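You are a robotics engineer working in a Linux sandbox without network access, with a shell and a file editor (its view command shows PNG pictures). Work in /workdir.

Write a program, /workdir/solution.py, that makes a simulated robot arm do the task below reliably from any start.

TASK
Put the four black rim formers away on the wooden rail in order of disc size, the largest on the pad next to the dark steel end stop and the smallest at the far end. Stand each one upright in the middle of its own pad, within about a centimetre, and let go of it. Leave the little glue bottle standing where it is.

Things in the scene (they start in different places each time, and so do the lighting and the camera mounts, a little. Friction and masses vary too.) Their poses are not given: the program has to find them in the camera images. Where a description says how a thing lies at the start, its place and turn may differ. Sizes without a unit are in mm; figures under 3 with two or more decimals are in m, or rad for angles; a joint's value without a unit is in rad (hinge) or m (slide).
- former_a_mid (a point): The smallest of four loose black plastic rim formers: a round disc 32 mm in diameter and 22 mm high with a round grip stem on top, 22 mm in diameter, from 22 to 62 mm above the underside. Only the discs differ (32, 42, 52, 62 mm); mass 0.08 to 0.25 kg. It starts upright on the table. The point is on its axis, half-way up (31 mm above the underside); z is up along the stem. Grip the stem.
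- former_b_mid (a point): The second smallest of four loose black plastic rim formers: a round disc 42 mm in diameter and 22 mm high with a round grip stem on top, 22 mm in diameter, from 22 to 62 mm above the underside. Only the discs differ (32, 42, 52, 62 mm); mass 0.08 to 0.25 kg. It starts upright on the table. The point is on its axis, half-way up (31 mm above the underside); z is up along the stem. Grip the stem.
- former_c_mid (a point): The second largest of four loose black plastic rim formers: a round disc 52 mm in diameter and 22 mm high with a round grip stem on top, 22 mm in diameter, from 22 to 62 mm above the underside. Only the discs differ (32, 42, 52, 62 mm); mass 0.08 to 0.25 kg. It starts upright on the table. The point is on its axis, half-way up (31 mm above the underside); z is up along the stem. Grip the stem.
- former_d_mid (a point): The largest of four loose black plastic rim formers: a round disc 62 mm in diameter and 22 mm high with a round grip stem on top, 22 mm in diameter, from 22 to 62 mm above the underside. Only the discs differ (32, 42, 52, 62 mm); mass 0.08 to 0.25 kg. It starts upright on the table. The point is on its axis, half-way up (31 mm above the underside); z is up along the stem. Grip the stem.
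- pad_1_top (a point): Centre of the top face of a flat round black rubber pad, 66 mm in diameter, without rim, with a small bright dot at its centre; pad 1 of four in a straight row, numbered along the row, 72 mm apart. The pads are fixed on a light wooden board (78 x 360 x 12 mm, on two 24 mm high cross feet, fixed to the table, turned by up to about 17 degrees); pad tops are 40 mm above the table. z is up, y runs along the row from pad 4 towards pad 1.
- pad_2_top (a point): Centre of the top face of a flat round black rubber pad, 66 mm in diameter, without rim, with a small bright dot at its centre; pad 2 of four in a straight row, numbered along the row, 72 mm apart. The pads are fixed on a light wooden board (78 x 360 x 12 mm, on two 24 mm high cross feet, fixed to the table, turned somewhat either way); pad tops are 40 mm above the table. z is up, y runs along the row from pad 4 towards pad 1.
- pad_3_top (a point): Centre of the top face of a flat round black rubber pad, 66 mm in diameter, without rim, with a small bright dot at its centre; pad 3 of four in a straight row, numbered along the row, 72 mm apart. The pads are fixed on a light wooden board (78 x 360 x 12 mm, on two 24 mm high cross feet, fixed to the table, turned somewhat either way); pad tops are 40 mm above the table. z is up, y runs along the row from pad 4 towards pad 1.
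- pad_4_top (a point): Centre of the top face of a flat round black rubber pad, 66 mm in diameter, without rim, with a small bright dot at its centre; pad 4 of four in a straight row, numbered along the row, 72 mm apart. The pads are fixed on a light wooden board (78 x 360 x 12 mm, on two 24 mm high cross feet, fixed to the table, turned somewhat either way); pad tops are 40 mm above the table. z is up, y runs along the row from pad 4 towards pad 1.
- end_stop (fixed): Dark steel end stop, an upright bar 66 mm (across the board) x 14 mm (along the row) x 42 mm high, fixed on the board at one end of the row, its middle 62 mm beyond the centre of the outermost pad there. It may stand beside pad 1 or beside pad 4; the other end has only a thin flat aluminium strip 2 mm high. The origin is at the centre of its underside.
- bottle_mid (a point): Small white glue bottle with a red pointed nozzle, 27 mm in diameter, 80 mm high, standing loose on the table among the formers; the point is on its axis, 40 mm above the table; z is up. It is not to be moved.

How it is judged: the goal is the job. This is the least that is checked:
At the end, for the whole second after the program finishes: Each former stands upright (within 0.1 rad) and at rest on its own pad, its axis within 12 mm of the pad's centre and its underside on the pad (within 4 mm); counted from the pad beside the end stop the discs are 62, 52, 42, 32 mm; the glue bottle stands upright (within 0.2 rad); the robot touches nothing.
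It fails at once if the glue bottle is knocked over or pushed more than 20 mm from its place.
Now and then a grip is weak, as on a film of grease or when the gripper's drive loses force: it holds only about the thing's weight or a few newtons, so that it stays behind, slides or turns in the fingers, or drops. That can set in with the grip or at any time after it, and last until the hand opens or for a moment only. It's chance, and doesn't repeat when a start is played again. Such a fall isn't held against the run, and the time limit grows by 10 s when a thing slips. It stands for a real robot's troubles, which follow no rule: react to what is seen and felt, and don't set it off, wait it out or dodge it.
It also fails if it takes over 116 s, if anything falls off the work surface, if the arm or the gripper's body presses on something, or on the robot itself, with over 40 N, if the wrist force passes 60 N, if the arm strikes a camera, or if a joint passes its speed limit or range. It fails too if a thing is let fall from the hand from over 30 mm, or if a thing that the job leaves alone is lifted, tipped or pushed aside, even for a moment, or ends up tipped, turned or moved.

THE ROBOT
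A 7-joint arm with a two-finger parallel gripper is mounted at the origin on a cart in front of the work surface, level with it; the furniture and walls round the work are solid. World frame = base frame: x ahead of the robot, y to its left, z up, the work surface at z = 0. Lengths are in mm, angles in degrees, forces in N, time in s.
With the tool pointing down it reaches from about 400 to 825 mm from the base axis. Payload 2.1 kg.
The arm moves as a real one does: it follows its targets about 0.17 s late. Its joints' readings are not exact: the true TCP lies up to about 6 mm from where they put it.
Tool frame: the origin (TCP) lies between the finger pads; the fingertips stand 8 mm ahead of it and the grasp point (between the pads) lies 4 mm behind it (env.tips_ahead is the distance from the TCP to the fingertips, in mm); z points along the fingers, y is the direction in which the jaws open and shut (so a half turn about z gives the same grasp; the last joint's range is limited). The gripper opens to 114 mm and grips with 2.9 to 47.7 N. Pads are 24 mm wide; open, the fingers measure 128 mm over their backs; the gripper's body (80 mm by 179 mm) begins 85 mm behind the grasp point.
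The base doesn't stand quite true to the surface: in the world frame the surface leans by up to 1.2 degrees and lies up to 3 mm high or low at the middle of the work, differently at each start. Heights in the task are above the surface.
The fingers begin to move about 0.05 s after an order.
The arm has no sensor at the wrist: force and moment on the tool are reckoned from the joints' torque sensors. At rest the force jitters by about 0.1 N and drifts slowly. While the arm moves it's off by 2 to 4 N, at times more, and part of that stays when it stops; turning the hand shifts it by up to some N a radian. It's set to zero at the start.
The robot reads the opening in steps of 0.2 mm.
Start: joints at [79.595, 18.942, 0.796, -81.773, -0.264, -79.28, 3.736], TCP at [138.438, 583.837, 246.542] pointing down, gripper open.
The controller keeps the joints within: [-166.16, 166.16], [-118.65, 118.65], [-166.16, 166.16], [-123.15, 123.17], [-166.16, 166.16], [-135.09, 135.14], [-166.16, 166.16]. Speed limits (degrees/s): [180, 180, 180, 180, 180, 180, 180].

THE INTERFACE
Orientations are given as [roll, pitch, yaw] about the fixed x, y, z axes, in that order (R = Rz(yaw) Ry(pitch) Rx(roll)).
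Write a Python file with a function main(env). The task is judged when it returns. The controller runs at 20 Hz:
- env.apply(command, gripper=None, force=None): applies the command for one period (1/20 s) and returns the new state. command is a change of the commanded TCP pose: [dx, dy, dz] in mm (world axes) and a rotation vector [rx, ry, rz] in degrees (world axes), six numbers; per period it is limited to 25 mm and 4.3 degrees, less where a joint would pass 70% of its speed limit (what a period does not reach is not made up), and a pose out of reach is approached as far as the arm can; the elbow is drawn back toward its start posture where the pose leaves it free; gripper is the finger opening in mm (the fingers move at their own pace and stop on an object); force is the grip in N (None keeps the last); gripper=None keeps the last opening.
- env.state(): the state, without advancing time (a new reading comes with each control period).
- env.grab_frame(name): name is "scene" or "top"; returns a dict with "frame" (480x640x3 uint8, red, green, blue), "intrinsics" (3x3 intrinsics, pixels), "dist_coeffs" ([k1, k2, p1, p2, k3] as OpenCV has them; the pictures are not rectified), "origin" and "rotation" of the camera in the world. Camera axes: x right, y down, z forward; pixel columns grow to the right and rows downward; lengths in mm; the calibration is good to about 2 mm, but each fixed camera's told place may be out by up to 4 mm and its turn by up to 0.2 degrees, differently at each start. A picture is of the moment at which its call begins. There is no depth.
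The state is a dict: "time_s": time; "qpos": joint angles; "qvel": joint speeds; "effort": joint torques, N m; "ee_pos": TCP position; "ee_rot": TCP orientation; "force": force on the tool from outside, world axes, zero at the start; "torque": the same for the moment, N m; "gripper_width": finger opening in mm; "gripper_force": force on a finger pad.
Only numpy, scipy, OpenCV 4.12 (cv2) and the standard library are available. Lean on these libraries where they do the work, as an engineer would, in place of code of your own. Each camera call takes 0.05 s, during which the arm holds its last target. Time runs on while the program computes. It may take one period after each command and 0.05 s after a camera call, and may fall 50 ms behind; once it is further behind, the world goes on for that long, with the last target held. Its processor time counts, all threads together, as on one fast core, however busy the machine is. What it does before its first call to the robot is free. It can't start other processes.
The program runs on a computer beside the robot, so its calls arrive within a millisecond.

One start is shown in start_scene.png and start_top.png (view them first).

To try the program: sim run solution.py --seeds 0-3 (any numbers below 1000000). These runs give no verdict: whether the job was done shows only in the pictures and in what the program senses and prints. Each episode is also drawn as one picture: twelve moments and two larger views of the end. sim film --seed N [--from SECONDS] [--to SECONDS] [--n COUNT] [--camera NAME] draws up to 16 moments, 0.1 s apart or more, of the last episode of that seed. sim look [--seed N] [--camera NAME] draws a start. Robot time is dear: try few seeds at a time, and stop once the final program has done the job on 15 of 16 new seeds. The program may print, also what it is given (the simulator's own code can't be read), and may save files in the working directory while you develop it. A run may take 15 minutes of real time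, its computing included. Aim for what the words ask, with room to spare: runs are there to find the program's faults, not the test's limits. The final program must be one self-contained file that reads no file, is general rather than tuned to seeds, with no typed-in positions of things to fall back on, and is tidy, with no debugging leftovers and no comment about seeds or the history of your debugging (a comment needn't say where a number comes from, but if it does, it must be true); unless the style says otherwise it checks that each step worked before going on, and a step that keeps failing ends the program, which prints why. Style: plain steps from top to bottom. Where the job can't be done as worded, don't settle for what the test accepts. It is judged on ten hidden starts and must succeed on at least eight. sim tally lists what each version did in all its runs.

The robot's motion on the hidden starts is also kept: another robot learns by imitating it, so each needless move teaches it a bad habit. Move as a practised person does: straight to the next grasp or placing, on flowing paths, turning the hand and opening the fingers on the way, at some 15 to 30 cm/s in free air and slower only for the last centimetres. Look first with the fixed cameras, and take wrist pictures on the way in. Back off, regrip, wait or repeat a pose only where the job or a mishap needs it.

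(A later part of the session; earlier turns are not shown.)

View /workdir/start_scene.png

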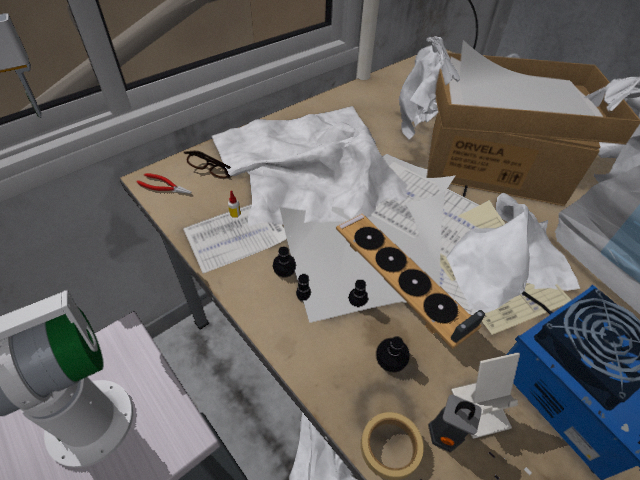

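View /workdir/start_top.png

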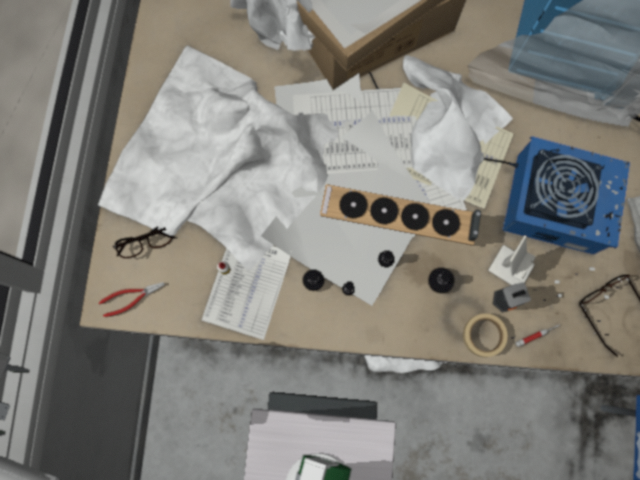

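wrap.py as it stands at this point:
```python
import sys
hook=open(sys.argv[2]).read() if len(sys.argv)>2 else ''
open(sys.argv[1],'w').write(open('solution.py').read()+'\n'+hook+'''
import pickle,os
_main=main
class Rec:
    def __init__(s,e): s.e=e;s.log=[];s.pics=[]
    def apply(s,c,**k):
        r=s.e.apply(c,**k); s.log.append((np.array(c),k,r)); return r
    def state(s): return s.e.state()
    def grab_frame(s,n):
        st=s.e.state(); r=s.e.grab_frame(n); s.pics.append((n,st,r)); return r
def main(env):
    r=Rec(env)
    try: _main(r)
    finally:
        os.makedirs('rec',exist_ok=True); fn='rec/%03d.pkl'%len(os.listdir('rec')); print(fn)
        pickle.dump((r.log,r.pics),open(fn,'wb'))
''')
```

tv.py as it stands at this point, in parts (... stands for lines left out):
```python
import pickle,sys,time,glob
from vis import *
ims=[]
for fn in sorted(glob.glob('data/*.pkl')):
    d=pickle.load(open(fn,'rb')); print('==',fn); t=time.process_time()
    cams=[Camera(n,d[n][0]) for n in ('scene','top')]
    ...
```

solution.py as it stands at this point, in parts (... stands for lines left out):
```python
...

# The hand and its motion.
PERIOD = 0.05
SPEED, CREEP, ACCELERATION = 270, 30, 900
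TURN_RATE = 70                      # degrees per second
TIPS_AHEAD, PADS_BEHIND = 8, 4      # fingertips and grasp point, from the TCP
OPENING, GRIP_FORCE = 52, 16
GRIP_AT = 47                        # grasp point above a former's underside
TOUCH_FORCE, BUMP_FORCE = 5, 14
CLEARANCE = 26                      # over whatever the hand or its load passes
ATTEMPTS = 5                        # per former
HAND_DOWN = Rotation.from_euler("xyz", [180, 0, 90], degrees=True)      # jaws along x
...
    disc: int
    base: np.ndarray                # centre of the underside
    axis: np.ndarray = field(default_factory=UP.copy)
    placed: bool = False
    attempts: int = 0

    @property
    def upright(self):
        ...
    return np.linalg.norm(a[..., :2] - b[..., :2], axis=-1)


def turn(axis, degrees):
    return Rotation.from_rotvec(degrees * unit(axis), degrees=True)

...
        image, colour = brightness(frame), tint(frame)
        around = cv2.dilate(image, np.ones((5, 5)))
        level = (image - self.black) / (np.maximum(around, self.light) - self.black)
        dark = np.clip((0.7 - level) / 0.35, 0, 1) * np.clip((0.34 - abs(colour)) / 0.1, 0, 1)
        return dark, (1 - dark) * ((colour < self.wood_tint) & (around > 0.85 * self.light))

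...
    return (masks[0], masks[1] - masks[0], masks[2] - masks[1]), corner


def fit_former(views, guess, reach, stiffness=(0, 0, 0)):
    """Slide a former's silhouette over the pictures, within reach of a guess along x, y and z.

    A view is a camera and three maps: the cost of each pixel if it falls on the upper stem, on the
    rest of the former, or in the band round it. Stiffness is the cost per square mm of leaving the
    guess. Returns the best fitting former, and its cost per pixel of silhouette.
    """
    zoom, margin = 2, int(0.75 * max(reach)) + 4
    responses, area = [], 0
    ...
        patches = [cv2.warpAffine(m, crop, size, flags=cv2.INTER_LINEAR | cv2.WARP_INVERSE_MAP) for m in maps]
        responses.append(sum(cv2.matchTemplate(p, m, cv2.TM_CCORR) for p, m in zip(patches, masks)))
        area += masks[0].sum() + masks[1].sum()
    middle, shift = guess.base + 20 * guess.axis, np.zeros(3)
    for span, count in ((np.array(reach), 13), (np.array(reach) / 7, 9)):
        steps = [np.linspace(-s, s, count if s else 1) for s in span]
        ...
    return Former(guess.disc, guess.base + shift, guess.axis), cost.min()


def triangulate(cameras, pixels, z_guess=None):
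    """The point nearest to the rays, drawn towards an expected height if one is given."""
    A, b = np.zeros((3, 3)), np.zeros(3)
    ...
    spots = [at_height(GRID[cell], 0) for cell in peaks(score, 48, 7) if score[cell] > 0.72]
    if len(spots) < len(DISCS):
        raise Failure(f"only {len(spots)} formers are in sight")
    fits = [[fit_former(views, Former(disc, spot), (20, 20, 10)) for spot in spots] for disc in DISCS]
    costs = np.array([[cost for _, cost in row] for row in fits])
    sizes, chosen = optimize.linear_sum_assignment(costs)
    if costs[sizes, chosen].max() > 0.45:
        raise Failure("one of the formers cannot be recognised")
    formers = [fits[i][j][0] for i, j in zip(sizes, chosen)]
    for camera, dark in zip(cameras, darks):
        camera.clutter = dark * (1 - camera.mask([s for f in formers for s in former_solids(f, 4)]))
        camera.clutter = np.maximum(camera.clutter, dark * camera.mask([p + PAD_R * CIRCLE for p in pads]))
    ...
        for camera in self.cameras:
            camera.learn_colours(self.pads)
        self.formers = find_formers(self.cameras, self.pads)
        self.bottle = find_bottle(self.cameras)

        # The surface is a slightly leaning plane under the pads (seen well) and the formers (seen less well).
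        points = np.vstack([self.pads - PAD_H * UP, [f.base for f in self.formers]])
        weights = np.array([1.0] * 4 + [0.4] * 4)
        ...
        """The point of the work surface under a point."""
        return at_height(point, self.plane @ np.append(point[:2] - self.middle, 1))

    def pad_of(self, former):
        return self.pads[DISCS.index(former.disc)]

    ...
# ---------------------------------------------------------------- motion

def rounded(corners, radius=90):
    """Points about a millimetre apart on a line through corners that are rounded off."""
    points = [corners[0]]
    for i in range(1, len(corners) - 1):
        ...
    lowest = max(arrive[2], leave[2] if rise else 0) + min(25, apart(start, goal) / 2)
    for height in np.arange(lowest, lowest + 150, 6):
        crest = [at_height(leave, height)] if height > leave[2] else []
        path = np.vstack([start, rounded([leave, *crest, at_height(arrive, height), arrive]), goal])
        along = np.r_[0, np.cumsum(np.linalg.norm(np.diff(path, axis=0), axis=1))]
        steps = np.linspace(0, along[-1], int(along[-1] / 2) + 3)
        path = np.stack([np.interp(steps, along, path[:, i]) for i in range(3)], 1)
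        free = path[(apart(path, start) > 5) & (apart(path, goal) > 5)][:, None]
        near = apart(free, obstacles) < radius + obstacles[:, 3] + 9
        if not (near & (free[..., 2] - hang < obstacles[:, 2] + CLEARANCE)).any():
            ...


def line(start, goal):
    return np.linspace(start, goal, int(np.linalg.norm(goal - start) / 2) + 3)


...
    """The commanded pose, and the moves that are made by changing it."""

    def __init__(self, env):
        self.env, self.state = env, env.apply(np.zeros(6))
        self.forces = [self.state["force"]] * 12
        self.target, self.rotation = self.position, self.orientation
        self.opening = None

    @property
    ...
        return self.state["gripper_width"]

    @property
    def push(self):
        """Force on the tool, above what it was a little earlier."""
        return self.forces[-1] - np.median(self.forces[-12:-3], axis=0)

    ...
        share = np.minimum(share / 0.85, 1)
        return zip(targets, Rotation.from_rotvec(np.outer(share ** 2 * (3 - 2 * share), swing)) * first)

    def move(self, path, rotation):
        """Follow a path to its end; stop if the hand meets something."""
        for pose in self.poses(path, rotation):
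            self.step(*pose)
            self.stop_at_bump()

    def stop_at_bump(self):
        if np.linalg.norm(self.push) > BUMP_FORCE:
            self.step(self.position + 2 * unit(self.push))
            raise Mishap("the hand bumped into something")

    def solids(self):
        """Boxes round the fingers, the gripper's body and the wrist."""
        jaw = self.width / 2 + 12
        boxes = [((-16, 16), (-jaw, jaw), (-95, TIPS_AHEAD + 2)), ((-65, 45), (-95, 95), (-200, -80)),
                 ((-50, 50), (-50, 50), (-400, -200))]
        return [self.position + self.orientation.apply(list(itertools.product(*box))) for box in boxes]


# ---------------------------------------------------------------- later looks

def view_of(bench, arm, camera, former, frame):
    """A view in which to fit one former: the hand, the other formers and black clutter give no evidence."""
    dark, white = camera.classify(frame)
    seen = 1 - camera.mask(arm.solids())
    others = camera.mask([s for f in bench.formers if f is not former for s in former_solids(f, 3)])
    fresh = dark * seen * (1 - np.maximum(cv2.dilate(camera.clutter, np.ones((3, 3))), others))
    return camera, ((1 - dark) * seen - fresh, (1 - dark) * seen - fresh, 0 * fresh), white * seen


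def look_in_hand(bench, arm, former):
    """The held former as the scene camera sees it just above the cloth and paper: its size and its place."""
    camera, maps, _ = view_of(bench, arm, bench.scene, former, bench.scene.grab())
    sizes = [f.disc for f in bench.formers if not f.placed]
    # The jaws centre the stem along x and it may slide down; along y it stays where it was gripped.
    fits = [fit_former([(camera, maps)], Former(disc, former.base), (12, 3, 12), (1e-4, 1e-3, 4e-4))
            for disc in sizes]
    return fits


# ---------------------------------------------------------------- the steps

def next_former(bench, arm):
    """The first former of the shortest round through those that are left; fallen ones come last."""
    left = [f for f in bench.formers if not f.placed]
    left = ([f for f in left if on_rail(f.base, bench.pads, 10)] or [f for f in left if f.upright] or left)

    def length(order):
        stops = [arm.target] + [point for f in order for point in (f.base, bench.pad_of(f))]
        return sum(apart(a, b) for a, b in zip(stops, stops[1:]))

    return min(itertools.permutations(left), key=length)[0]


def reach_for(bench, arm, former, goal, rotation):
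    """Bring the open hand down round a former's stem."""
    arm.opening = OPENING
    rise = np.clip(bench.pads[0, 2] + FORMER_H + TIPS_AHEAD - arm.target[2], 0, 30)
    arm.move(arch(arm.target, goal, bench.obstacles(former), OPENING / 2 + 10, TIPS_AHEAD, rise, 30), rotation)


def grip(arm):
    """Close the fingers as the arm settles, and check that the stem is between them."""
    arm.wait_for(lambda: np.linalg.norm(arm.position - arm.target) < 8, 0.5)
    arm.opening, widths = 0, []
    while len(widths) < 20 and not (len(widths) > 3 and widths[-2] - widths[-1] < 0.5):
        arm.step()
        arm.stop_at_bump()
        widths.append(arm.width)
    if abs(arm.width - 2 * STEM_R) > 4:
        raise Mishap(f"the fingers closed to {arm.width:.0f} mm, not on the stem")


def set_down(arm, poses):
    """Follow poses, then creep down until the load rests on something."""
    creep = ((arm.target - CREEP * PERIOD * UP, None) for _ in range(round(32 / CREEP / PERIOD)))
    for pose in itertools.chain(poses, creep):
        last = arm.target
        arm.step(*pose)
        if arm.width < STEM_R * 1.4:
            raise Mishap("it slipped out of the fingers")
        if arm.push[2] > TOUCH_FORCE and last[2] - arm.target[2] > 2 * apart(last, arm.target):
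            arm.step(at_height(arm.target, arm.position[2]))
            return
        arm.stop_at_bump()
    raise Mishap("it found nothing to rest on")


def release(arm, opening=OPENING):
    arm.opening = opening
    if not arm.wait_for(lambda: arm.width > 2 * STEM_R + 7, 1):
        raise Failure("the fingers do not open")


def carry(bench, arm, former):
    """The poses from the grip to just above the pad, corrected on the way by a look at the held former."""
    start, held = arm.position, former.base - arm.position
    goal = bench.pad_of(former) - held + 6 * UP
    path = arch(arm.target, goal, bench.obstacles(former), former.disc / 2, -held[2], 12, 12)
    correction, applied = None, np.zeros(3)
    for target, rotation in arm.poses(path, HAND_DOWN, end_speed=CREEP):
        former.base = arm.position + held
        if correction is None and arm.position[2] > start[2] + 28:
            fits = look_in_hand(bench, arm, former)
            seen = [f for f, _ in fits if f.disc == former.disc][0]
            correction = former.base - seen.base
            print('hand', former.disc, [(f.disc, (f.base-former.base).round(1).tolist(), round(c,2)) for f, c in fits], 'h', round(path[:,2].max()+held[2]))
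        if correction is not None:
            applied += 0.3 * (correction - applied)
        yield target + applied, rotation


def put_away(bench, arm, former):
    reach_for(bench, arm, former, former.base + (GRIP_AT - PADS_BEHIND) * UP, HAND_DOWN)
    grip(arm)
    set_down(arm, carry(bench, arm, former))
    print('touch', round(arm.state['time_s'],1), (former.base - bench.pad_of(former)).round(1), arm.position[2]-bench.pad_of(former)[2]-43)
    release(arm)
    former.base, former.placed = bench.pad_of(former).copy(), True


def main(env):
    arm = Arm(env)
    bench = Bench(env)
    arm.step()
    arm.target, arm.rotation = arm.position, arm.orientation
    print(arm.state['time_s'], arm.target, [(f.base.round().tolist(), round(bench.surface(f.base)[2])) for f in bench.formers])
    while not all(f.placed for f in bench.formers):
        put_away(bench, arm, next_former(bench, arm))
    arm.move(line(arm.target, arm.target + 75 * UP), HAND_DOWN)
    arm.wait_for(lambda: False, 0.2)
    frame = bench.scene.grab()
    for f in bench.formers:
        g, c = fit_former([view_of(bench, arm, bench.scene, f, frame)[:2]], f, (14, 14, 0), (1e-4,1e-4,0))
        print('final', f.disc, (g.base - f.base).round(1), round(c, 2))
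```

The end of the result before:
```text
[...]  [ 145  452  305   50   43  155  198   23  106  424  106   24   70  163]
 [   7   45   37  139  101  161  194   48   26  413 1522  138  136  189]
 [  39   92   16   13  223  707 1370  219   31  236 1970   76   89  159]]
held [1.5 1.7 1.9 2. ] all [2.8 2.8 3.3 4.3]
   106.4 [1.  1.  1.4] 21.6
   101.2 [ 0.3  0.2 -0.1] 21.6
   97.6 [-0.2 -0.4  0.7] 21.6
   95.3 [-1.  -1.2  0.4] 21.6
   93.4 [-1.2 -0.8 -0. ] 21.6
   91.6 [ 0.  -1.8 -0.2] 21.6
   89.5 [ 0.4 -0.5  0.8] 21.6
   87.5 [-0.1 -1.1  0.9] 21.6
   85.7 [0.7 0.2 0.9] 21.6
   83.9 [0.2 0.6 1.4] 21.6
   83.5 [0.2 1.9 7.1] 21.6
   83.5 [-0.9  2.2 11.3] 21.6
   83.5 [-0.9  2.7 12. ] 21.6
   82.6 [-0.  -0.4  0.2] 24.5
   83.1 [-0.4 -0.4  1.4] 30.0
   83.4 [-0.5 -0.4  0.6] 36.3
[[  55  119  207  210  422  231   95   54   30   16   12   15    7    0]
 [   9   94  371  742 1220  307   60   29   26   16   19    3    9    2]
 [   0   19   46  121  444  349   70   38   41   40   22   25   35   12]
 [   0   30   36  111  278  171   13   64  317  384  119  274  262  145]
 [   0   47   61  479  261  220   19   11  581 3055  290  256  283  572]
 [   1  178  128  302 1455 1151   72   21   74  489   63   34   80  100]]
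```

```bash
cd /workdir; python3 - <<'E'
s=open('solution.py').read()
def rep(a,b):
    global s
    assert s.count(a)==1,(a,s.count(a)); s=s.replace(a,b)
rep("(0.34 - abs(colour)) / 0.1","(0.29 - abs(colour)) / 0.1")
rep("SPEED, CREEP, ACCELERATION = 270, 30, 900","START_TCP = np.array([138.438, 583.837, 246.542])       # the controller's first target\nSPEED, CREEP, ACCELERATION = 250, 30, 900")
rep("TOUCH_FORCE, BUMP_FORCE = 5, 14","TOUCH_FORCE, BUMP_FORCE = 5, 14\nTOLERANCE = 8.5                     # a former seen further than this from its pad's centre is set again")
rep("""    placed: bool = False
    attempts: int = 0
""","""    size_costs: np.ndarray = None   # how badly each of DISCS fits what has been seen of it
    placed: bool = False
    attempts: int = 0
""")
rep('''def fit_former(views, guess, reach, stiffness=(0, 0, 0)):
    """Slide a former's silhouette over the pictures, within reach of a guess along x, y and z.

    A view is a camera and three maps: the cost of each pixel if it falls on the upper stem, on the
    rest of the former, or in the band round it. Stiffness is the cost per square mm of leaving the
    guess. Returns the best fitting former, and its cost per pixel of silhouette.
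    """''','''def best_shift(cost_of, reach):
    """Coarse to fine grid search within a reach along x, y and z. Returns the shift and its cost."""
    shift = np.zeros(3)
    for span, count in ((np.array(reach), 13), (np.array(reach) / 7, 7)):
        steps = [np.linspace(-s, s, count if s else 1) for s in span]
        shifts = shift + np.stack(np.meshgrid(*steps), -1).reshape(-1, 3)
        costs = cost_of(shifts)
        shift = shifts[costs.argmin()]
    return shift, costs.min()


def pixel_shifts(camera, former, shifts):
    middle = former.base + 20 * former.axis
    return camera.project(middle + shifts) - camera.project(middle)


def fit_silhouette(views, guess, reach):
    """Slide a former's silhouette over the pictures. Returns the best fit and its cost per pixel.

    A view is a camera and three maps: the cost of each pixel if it falls on the upper stem,
    on the rest of the former, or in the band round it.
    """''')
a=s.index("    middle, shift = guess.base + 20"); b=s.index("def triangulate")
s=s[:a]+'''    shift, cost = best_shift(
        lambda shifts: sum(sample(response, (pixel_shifts(camera, guess, shifts) + margin) * zoom)
                           for (camera, _), response in zip(views, responses)), reach)
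    return Former(guess.disc, guess.base + shift, guess.axis), cost / area


def edge_maps(frame):
    """Brightness gradient relative to the light nearby, so that edges in shadow count in full."""
    image = cv2.GaussianBlur(brightness(frame), None, 0.7)
    scale = 0.3 / (cv2.dilate(image, np.ones((5, 5))) + 10)
    return cv2.Sobel(image, -1, 1, 0) * scale, cv2.Sobel(image, -1, 0, 1) * scale


def fit_outline(camera, edges, hidden, guess, reach, stiffness):
    """Slide the part of a former's outline that is not hidden over a picture's edges.

    Stiffness is the cost per square mm of leaving the guess. Returns the shift and the match,
    which is about 0.7 for a clear outline and 0 if too little of it is in sight.
    """
    points, normals = [], []
    for solid, other in itertools.permutations(former_solids(guess)):
        hull = camera.hull(solid)
        outline = resampled(np.vstack([hull, hull[:1]]), 1.5)[:-1]
        outward = (np.roll(outline, -1, 0) - np.roll(outline, 1, 0))[:, ::-1] * [1, -1]
        seen = sample(np.maximum(hidden, camera.mask([other])), outline) < 0.5
        points.extend(outline[seen])
        normals.extend(unit(n) for n in outward[seen])
    if len(points) < 9:
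        return np.zeros(3), 0.0
    normals = np.array(normals)
    points = points - 0.7 * normals         # black things look a little smaller than they are

    def cost_of(shifts):
        uv = points + pixel_shifts(camera, guess, shifts)[:, None]
        strength = sample(edges[0], uv) * normals[:, 0] + sample(edges[1], uv) * normals[:, 1]
        return stiffness * (shifts ** 2).sum(1) - np.maximum(strength, 0).mean(1)

    shift, cost = best_shift(cost_of, reach)
    return shift, stiffness * shift @ shift - cost


'''+s[b:]
rep("fit_former(views, Former(disc, spot)","fit_silhouette(views, Former(disc, spot)")
rep('''    formers = [fits[i][j][0] for i, j in zip(sizes, chosen)]
''','''    formers = [Former(DISCS[i], fits[i][j][0].base, size_costs=costs[:, j]) for i, j in zip(sizes, chosen)]
''')
rep('''def turn(axis, degrees):''','''def resampled(points, spacing):
    """Evenly spaced points along a polyline."""
    along = np.r_[0, np.cumsum(np.linalg.norm(np.diff(points, axis=0), axis=1))]
    steps = np.linspace(0, along[-1], int(along[-1] / spacing) + 3)
    return np.stack([np.interp(steps, along, column) for column in points.T], 1)


def azimuth(v):
    return np.degrees(np.arctan2(v[1], v[0]))


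def turn(axis, degrees):''')
rep('''        path = np.vstack([start, rounded([leave, *crest, at_height(arrive, height), arrive]), goal])
        along = np.r_[0, np.cumsum(np.linalg.norm(np.diff(path, axis=0), axis=1))]
        steps = np.linspace(0, along[-1], int(along[-1] / 2) + 3)
        path = np.stack([np.interp(steps, along, path[:, i]) for i in range(3)], 1)
''','''        path = resampled(np.vstack([start, rounded([leave, *crest, at_height(arrive, height), arrive]), goal]), 2)
''')
rep('''    return np.linspace(start, goal, int(np.linalg.norm(goal - start) / 2) + 3)''','''    return resampled(np.array([start, goal]), 2)''')
rep('"""Points about a millimetre apart on a line through corners that are rounded off."""','"""A polyline through corners that are rounded off."""')
rep('''        self.bottle = find_bottle(self.cameras)
''','''        self.bottle = find_bottle(self.cameras)
        self.jaw_offsets = []       # along x, from the TCP's reading to where a held stem is seen
''')
rep('''    def pad_of(self''','''    @property
    def jaw_offset(self):
        return np.array([sum(self.jaw_offsets) / (len(self.jaw_offsets) + 0.3), 0, 0])

    def pad_of(self''')
rep('''        self.env, self.state = env, env.apply(np.zeros(6))
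        self.forces = [self.state["force"]] * 12
        self.target, self.rotation = self.position, self.orientation
''','''        self.env, self.state = env, env.state()
        self.forces = [self.state["force"]] * 12
        self.target, self.rotation = START_TCP, self.orientation
''')
rep('''    @property
    def push(self):''','''    @property
    def holding(self):
        return self.opening == 0 and abs(self.width - 2 * STEM_R) < 5

    @property
    def push(self):''')
a=s.index("    def move(self, path, rotation)")
s=s[:a]+'''    def move(self, path, rotation):
        """Follow a path to its end, unless the hand meets something or loses its load."""
        for pose in self.poses(path, rotation):
            self.step(*pose)
            self.check_load()
            self.check_bump()

    def check_load(self):
        if self.opening == 0 and self.width < 1.5 * STEM_R:
            raise Mishap("it slipped out of the fingers")

    def check_bump(self):
        if np.linalg.norm(self.push) > BUMP_FORCE:
            self.step(self.position + 2 * unit(self.push))
            self.wait_for(lambda: False, 0.5)
            raise Mishap("the hand bumped into something")

    def solids(self):
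        """Boxes round the fingers, the gripper's body, the bracket on its side and the wrist."""
        jaw = self.width / 2 + 10
        boxes = [((-14, 14), (-jaw, jaw), (-95, TIPS_AHEAD)), ((-40, 40), (-90, 90), (-200, -89)),
                 ((-65, -30), (-25, 25), (-130, -75)), ((-50, 50), (-50, 50), (-400, -200))]
        return [self.position + self.orientation.apply(list(itertools.product(*box))) for box in boxes]


# ---------------------------------------------------------------- later looks

def look_in_hand(bench, arm, former, base):
    """See the held disc clear of cloth and paper: confirm its size, and learn where the jaws really are."""
    edges, hidden = edge_maps(bench.scene.grab()), bench.scene.mask(arm.solids())
    left = [f for f in bench.formers if not f.placed]
    sizes = [DISCS.index(f.disc) for f in left]
    fits = {DISCS[i]: fit_outline(bench.scene, edges, hidden, Former(DISCS[i], base), (12, 0, 12), 1e-3)
            for i in sizes}
    matches = np.array([match for _, match in fits.values()])
    if matches.max() > 0.55 and matches.min() > 0 and former.attempts == 1:
        former.size_costs[sizes] += 0.3 * (matches.max() - matches)
        _, chosen = optimize.linear_sum_assignment([f.size_costs[sizes] for f in left])
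        for f, i in zip(left, chosen):
            f.disc = DISCS[sizes[i]]
    shift, match = fits[former.disc]
    if match > 0.5 and shift[2] > -8:
        bench.jaw_offsets.append(base[0] + shift[0] - arm.position[0])


def stands_on_pad(bench, arm, former, frame):
    """Whether the scene picture shows a former upright in the middle of its pad."""
    camera, pad = bench.scene, bench.pad_of(former)
    hand = camera.mask(arm.solids())
    black = camera.mask([s for f in bench.formers if f is not former for s in former_solids(f, 3)]
                        + [p + (PAD_R + 3) * CIRCLE for p in bench.pads])
    shift, match = fit_outline(camera, edge_maps(frame), np.maximum(hand, black), Former(former.disc, pad),
                               (18, 18, 0), 3e-4)
    inside = camera.mask(former_solids(Former(former.disc, pad + shift), -3)) * (1 - hand)
    filled = (camera.classify(frame)[0] * inside).sum() / max(inside.sum(), 1)
    return match > 0.35 and filled > 0.85 and np.linalg.norm(shift) < TOLERANCE


def resting_poses(disc, support):
    """The ways a former can rest over a point: standing, on its disc's rim, or on rim and stem."""
    yield Former(disc, support)
    sag = np.arctan((disc / 2 - STEM_R) / (FORMER_H - DISC_H))
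    for tilt in {32: [sag], 42: [0, sag]}.get(disc, [0]):
        for heading in CIRCLE[::2]:
            axis = np.cos(tilt) * heading - np.sin(tilt) * UP
            yield Former(disc, support - 22 * heading + (disc / 2 * np.cos(tilt) + DISC_H * np.sin(tilt)) * UP, axis)


def search(bench, arm, former):
    """Find a former among the black shapes that are new in both pictures. Returns None if it is not seen."""
    views, news = [], []
    for camera, frame in [(c, c.grab()) for c in bench.cameras]:
        dark, white = camera.classify(frame)
        known = camera.mask(arm.solids() + [s for f in bench.formers if f is not former for s in former_solids(f, 4)])
        new = dark * (1 - np.maximum(known, cv2.dilate(camera.clutter, np.ones((3, 3)))))
        views.append((camera, (1 - dark - new, 1 - dark - 0.6 * white - new, new)))
        news.append(new)

    # On the rail it is black on black from above, so there only the scene camera can suggest places.
    rail = on_rail(GRID, bench.pads, 5)
    spots = []
    for height, score in (
            (0, np.minimum(*[c.plan_view(new, 24) for c, new in zip(bench.cameras, news)]) * ~rail),
            (PAD_H, sum(bench.scene.plan_view(news[0], PAD_H + z) for z in (15, 35, 55)) / 2 * rail)):
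        score = cv2.GaussianBlur(score, None, 4)
        spots += [bench.surface(GRID[cell]) + height * UP for cell in peaks(score, 40, 2) if score[cell] > 0.2]
    fits = [fit_silhouette(views, guess, (22, 22, 3)) for spot in spots for guess in resting_poses(former.disc, spot)]
    found, cost = min(fits, key=lambda fit: fit[1], default=(None, 0))
    if cost > -0.05:
        return None
    if found.upright:
        return found
    middle = found.base + 22 * found.axis
    axes = [turn(UP, degrees).apply(found.axis) for degrees in range(-16, 17, 4)]
    return min((fit_silhouette(views, Former(found.disc, middle - 22 * axis, axis), (6, 6, 0)) for axis in axes),
               key=lambda fit: fit[1])[0]


# ---------------------------------------------------------------- picking and placing

def next_former(bench, arm):
    """The first of the shortest round through those left. Any on the rail come first, fallen ones last."""
    left = [f for f in bench.formers if not f.placed]
    left = [f for f in left if on_rail(f.base, bench.pads, 10)] or [f for f in left if f.upright] or left

    def length(order):
        stops = [arm.target] + [point for f in order for point in (f.base, bench.pad_of(f))]
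        return sum(apart(a, b) for a, b in zip(stops, stops[1:]))

    return min(itertools.permutations(left), key=length)[0]


def travel(bench, arm, goal, rotation, former=None):
    """Take the empty hand to a goal, opening it on the way; if a former is given, down round its stem."""
    arm.opening = OPENING
    if apart(arm.position, goal) < 14:
        path = line(arm.target, goal)
    else:
        rise = np.clip(bench.pads[0, 2] + FORMER_H + TIPS_AHEAD - arm.target[2], 0, 30)
        path = arch(arm.target, goal, bench.obstacles(former), OPENING / 2 + 10, TIPS_AHEAD, rise,
                    30 if former else 0)
    arm.move(path, rotation)


def stem_pose(bench, former):
    """TCP position for gripping a former's stem from above."""
    return former.base + GRIP_AT * former.axis - PADS_BEHIND * UP - bench.jaw_offset


def grip(arm):
    """Close the fingers as the arm settles, and check that the stem is between them."""
    arm.wait_for(lambda: np.linalg.norm(arm.position - arm.target) < 8, 0.5)
    arm.opening, widths = 0, []
    while len(widths) < 4 or widths[-2] - widths[-1] > 0.5:
        arm.step()
        arm.check_bump()
        widths.append(arm.width)
    if not arm.holding:
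        raise Mishap(f"the fingers closed to {arm.width:.0f} mm, not on the stem")


def set_down(arm, poses, goal):
    """Follow poses that end just above a goal, then creep down until the load is felt to rest.

    A former that has slid in the fingers touches early, and one in a weak grip late.
    """
    creep = ((arm.target - CREEP * PERIOD * UP, None) for _ in range(round(32 / CREEP / PERIOD)))
    for pose in itertools.chain(poses, creep):
        sinking = pose[0][2] < arm.target[2]
        arm.step(*pose)
        arm.check_load()
        if sinking and arm.push[2] > TOUCH_FORCE and apart(arm.position, goal()) < 12 \\
                and arm.position[2] < goal()[2] + 28:
            arm.step(at_height(arm.target, arm.position[2]))
            return
        arm.check_bump()
    raise Mishap("it found nothing to rest on")


def release(arm, opening=OPENING):
    arm.opening = opening
    if not arm.wait_for(lambda: arm.width > 2 * STEM_R + 7, 1):
        raise Failure("the fingers do not open")


def carry_to_pad(bench, arm, former):
    """Carry a gripped former to its pad and set it down. A look at it while lifting corrects the way."""
    start, held = arm.position, (former.base - arm.position) * [0, 1, 1]

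    def goal():
        return bench.pad_of(former) - held - bench.jaw_offset

    def poses(looked=False):
        disc, planned, correction = former.disc, goal(), np.zeros(3)
        path = arch(arm.target, planned + 6 * UP, bench.obstacles(former), disc / 2, -held[2], 12, 12)
        for target, rotation in arm.poses(path, HAND_DOWN, end_speed=CREEP):
            if not looked and arm.position[2] > start[2] + 28:
                looked = True
                look_in_hand(bench, arm, former, arm.position + held + bench.jaw_offset)
                if former.disc != disc:
                    yield from poses(looked)
                    return
            correction += 0.25 * (goal() - planned - correction)
            yield target + correction, rotation

    set_down(arm, poses(), goal)


def lower_onto_table(bench, arm, former, goal, rotation, radius, hang):
    path = arch(arm.target, goal + 10 * UP, bench.obstacles(former), radius, hang, 12, 12)
    set_down(arm, arm.poses(path, rotation, end_speed=CREEP), lambda: goal)


# ---------------------------------------------------------------- after a mishap

def look_again(bench, arm, former):
    """Swing the hand out of the cameras' way, and find a former that has gone astray."""
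    for bearing in (min(azimuth(arm.target) + 35, 75), 78):
        aside = turn(UP, bearing).apply([500, 0, 230])
        travel(bench, arm, aside, HAND_DOWN)
        arm.wait_for(lambda: np.linalg.norm(arm.position - arm.target) < 3, 0.5)
        former.placed = stands_on_pad(bench, arm, former, bench.scene.grab())
        found = Former(former.disc, bench.pad_of(former)) if former.placed else search(bench, arm, former)
        if found:
            former.base, former.axis = found.base, found.axis
            return
    raise Failure(f"the {former.disc} mm former is nowhere to be seen")


def recover(bench, arm, former, gripped_at):
    """Leave the hand empty and the former's place known."""
    if arm.holding and gripped_at is not None:
        lower_onto_table(bench, arm, former, gripped_at, HAND_DOWN, former.disc / 2, GRIP_AT)
    stayed = (gripped_at is not None and former.attempts < 3 and apart(arm.position, gripped_at) < 8
              and arm.position[2] < gripped_at[2] + 45)
    if stayed:
        arm.step(at_height(gripped_at, max(arm.position[2], gripped_at[2]) + 5))
    release(arm)
    if not stayed:
        look_again(bench, arm, former)


def clear_spot(bench, former):
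    """The nearest point of the table with room for the hand to lean to either side."""
    spots = np.array(list(itertools.product(range(430, 521, 10), range(-190, 261, 10))), float)
    obstacles = bench.obstacles(former)
    room = ((abs(spots[:, None] - obstacles[:, :2]) - [90, 150]).max(-1) - obstacles[:, 3]).min(1)
    if room.max() < 0:
        raise Failure(f"there is no room to stand the {former.disc} mm former up")
    roomy = spots[room >= min(room.max(), 20)]
    return bench.surface(roomy[apart(roomy, former.base).argmin()])


def stand_up(bench, arm, former):
    """Lay a fallen former across the jaws' axis on a clear spot, regrip it at a slant, and swing it upright."""
    bearing = azimuth(former.base)
    yaw = (azimuth(former.axis) - bearing + 30) % 180 + bearing - 30
    rotation = turn(UP, yaw - 90) * HAND_DOWN
    floor = former.base[2] - former.disc / 2 + DISC_H * former.axis[2]
    over_stem = stem_pose(bench, former)
    over_stem[2] = max(over_stem[2], floor + TIPS_AHEAD + 5)
    travel(bench, arm, over_stem, rotation, former)
    grip(arm)
    spot, hang = clear_spot(bench, former), arm.position[2] - floor
    stem_height = former.base[2] + GRIP_AT * former.axis[2] - floor
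    lower_onto_table(bench, arm, former, spot + hang * UP, HAND_DOWN, 55, hang)
    release(arm, 34)

    # Half of the swing is taken up by leaning the hand over the stem's end beforehand.
    axis = turn(UP, 90 - yaw).apply(former.axis)
    table = arm.position - hang * UP
    base = table + stem_height * UP - GRIP_AT * axis
    hinge, swing = np.cross(axis, UP), np.degrees(np.arccos(axis[2]))
    leaning = turn(hinge, -swing / 2) * HAND_DOWN
    arm.move(line(arm.target, table + max(stem_height, 20) * UP + leaning.apply(PADS_BEHIND * UP)), leaning)
    grip(arm)
    held = turn(hinge, swing).apply(base - arm.position)
    arm.move(line(arm.target, at_height(arm.target, table[2] + 45)), leaning)
    arm.move(line(arm.target, at_height(arm.target, table[2] + 75)), turn(hinge, swing) * leaning)
    goal = at_height(arm.target, table[2] - held[2])
    set_down(arm, arm.poses(line(arm.target, goal + 8 * UP), arm.rotation, end_speed=CREEP), lambda: goal)
    release(arm)
    former.base, former.axis = at_height(arm.position + held + bench.jaw_offset, table[2]), UP


# ---------------------------------------------------------------- the job

def put_away(bench, arm, former):
    """One try at taking a former to its pad."""
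    former.attempts += 1
    if former.attempts > ATTEMPTS:
        raise Failure(f"the {former.disc} mm former is not on its pad after {ATTEMPTS} tries")
    gripped_at = None
    try:
        if not former.upright:
            stand_up(bench, arm, former)
        travel(bench, arm, stem_pose(bench, former), HAND_DOWN, former)
        grip(arm)
        gripped_at = arm.position
        carry_to_pad(bench, arm, former)
        release(arm)
        former.base, former.placed = bench.pad_of(former), True
    except Mishap as mishap:
        print(f"{former.disc} mm former: {mishap}")
        recover(bench, arm, former, gripped_at)


def check_rail(bench, arm):
    """Lift the hand clear and look at the row; a former that is not right is looked for afresh."""
    arm.move(line(arm.target, at_height(arm.target, max(arm.target[2], bench.pads[0, 2] + 160))), HAND_DOWN)
    arm.wait_for(lambda: np.linalg.norm(arm.position - arm.target) < 3, 0.5)
    frame = bench.scene.grab()
    for former in [f for f in bench.formers if not stands_on_pad(bench, arm, f, frame)]:
        print(f"{former.disc} mm former: not seen in the middle of its pad")
        look_again(bench, arm, former)


def main(env):
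    try:
        bench = Bench(env)
        arm = Arm(env)
        while not all(f.placed for f in bench.formers):
            put_away(bench, arm, next_former(bench, arm))
            if all(f.placed for f in bench.formers):
                check_rail(bench, arm)
        print("All four formers stand on their pads.")
    except (Failure, Mishap) as reason:
        print(f"Stopped: {reason}.")
'''
open('solution.py','w').write(s)
E
cat > trace.py <<'E'
_fo=fit_outline
def fit_outline(c,e,h,g,reach,st):
    r=_fo(c,e,h,g,reach,st)
    if reach[2]==0: print('   pad',g.disc,r[0][:2].round(1),round(float(r[1]),2))
    return r
_li=look_in_hand
def look_in_hand(b,a,f,base):
    d=f.disc;_li(b,a,f,base); print('hand',round(a.state['time_s'],1),d,f.disc,np.round(b.jaw_offsets,1))
_se=search
def search(b,a,f):
    t=a.env.state()['time_s']; r=_se(b,a,f); print('search',round(t,1),r and (r.base.round(),r.axis.round(2))); return r
E
cat > off.py <<'E'
import pickle,glob,numpy as np
from solution import *
class E:
    def __init__(s,d): s.d=d
    def grab_frame(s,n): return s.d[n][0]
for fn in sorted(glob.glob('data/*.pkl')):
    b=Bench(E(pickle.load(open(fn,'rb')))); C=np.array([f.size_costs for f in b.formers])
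    t=sorted(sum(C[i,p[i]] for i in range(4)) for p in itertools.permutations(range(4)))
    print(fn,[f.base.round().astype(int).tolist() for f in b.formers],np.diag(C).round(2),round(t[1]-t[0],2),[round(f.base[2]-b.surface(f.base)[2]) for f in b.formers])
E
python3 off.py && python3 wrap.py dev.py trace.py && sim run dev.py --seeds 3-6
```

```text
data/000.pkl [[474, -272, -9], [443, 10, 2], [461, 288, 8], [570, 32, 2]] [0.12 0.07 0.11 0.07] 0.18 [-4, 1, 1, -1]
data/001.pkl [[456, -279, -1], [404, -162, 1], [445, 127, 1], [483, 345, 1]] [0.13 0.17 0.1  0.25] 0.07 [0, 1, 1, 0]
data/002.pkl [[364, 216, 0], [506, -81, -3], [435, -126, 1], [480, 41, -2]] [0.04 0.05 0.19 0.11] 0.13 [0, -2, 3, -1]
data/003.pkl [[383, 223, -8], [523, -94, -5], [564, 230, 0], [566, -205, -1]] [0.04 0.04 0.12 0.19] 0.09 [-2, -3, 2, 0]
data/004.pkl [[556, -9, 0], [404, -229, 1], [464, 298, 4], [423, 26, 1]] [0.04 0.16 0.18 0.16] 0.3 [-1, -1, 2, -1]
data/005.pkl [[501, 142, 1], [463, -118, 0], [419, -57, -3], [480, 259, -2]] [0.06 0.1  0.1  0.12] 0.11 [1, 2, -1, -3]
data/006.pkl [[408, 138, 5], [458, -138, 3], [527, 286, 1], [473, 15, 4]] [0.06 0.1  0.13 0.1 ] 0.08 [1, 1, -2, 1]
data/007.pkl [[453, 64, 2], [399, 138, 3], [534, -78, -3], [567, 208, 5]] [0.08 0.07 0.07 0.09] 0.11 [1, 0, -3, 1]
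data/008.pkl [[455, 68, 2], [561, -168, 1], [483, -19, -1], [366, 279, -3]] [0.09 0.09 0.05 0.12] 0.09 [2, 0, -2, -1]
data/009.pkl [[526, 295, 0], [416, 211, 0], [478, -35, -1], [468, 36, -2]] [0.13 0.04 0.05 0.14] 0.04 [0, 1, 0, -1]
data/010.pkl [[470, -114, 5], [548, -255, -3], [446, 73, 4], [409, 299, 5]] [0.07 0.18 0.16 0.18] 0.25 [4, -2, 0, -1]
data/011.pkl [[440, 194, -6], [516, 86, -3], [443, -34, -5], [378, -178, 4]] [0.04 0.05 0.09 0.22] 0.13 [-2, 0, -4, 4]
seed 3: ran (22.54 s, 0.29 s of it while the program computed)
  peaks (forces smoothed over 0.04 s; joint_speed as a share of its limit): {'wrist_N': 10.52, 'joint_speed': 0.21}
  printed:
    hand 3.7 62 62 [0.6]
    hand 9.0 32 32 [0.6 1.9]
    hand 13.8 42 42 [ 0.6  1.9 -2.4]
    hand 18.6 52 52 [ 0.6  1.9 -2.4  0.6]
       pad 62 [0.9 3. ] 0.66
       pad 52 [0.9 0.9] 0.67
       pad 42 [0.  2.1] 0.7
       pad 32 [0.  0.9] 0.65
    All four formers stand on their pads.
    rec/004.pkl
seed 4: ran (23.27 s, 0.38 s of it while the program computed)
  peaks (forces smoothed over 0.04 s; joint_speed as a share of its limit): {'wrist_N': 13.06, 'joint_speed': 0.22}
  printed:
    hand 3.8 42 42 [-7.4]
    hand 9.5 32 32 [-7.4]
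    hand 14.1 62 62 [-7.4 -4.3]
    hand 18.9 52 52 [-7.4 -4.3]
       pad 62 [3.  0.9] 0.58
       pad 52 [3.  1.3] 0.62
       pad 42 [3.9 3.9] 0.6
       pad 32 [5.1 2.1] 0.56
    All four formers stand on their pads.
    rec/006.pkl
seed 5: ran (21.49 s, 0.24 s of it while the program computed)
  peaks (forces smoothed over 0.04 s; joint_speed as a share of its limit): {'wrist_N': 11.6, 'joint_speed': 0.21}
  printed:
    hand 3.8 32 32 [-2.]
    hand 8.1 62 62 [-2. -1.]
    hand 12.4 52 52 [-2.  -1.   2.7]
    hand 17.2 42 42 [-2.  -1.   2.7  1.9]
       pad 62 [1.7 3. ] 0.67
       pad 52 [-0.9 -1.3] 0.68
       pad 42 [0.9 0. ] 0.73
       pad 32 [0.  0.9] 0.61
    All four formers stand on their pads.
    rec/005.pkl
seed 6: ran (24.16 s, 0.41 s of it while the program computed)
  peaks (forces smoothed over 0.04 s; joint_speed as a share of its limit): {'wrist_N': 12.48, 'joint_speed': 0.21}
  printed:
    hand 4.0 42 42 [-0.6]
    hand 9.4 52 52 [-0.6]
    hand 14.8 62 62 [-0.6  1.6]
    hand 20.0 32 32 [-0.6  1.6  1. ]
       pad 62 [1.7 0.9] 0.6
       pad 52 [3.  1.3] 0.54
       pad 42 [5.1 2.1] 0.57
       pad 32 [6.  2.1] 0.6
    All four formers stand on their pads.
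    rec/007.pkl
seed 3 drawn, picture: /workdir/pics/film_21_3.png
seed 4 drawn, picture: /workdir/pics/film_21_4.png
seed 5 drawn, picture: /workdir/pics/film_21_5.png
seed 6 drawn, picture: /workdir/pics/film_21_6.png
4 run
```

View /workdir/pics/film_21_4.png

```bash
cd /workdir; cat > v4.py <<'E'
import pickle,numpy as np,cv2,sys
from solution import *
class E:
    def __init__(s,p): s.p=p
    def grab_frame(s,n): return [r for m,_,r in s.p if m==n][0]
rows=[]
for fn in map(int,sys.argv[1:]):
    log,pics=pickle.load(open('rec/%03d.pkl'%fn,'rb')); b=Bench(E(pics)); row=[]; c=b.scene
    for n,st,r in pics[2:6]+pics[-1:]:
        p=np.array(st['ee_pos']); w=30
        if len(row)==4: p=b.pads.mean(0)+30*UP; w=60
        else: p=p-15*UP
        u,v=c.project(p).astype(int)
        im=cv2.resize((255*(r['frame'][v-w:v+w,u-w:u+w,::-1]/255)**.7).astype('u1'),(360,360),interpolation=cv2.INTER_CUBIC)
        pts=[p+15*UP] if w==30 else [q+62*UP for q in b.pads]
        for q in pts: cv2.circle(im,tuple(((c.project(q)-[u-w,v-w]+.5)*180/w).astype(int).tolist()),2,(0,255,0),-1)
        row.append(im)
    rows.append(np.hstack(row))
P=np.array([l[2]['ee_pos'] for l in log]);T=np.array([l[2]['time_s'] for l in log]); im=np.full((400,1800,3),255,'u1')
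V=np.linalg.norm(np.diff(P,axis=0),axis=1)/np.diff(T); W=[l[2]['gripper_width'] for l in log]
for y,col in((V,(0,0,255)),(P[1:,2],(255,0,0)),(W[1:],(0,150,0))): cv2.polylines(im,[np.c_[T[1:]*1800/T[-1],399-np.array(y)*1.3].astype('i4')],False,col)
cv2.imwrite('pics/z.png',np.vstack(rows+[im]))
E
python3 v4.py 6 7
```

View /workdir/pics/z.png

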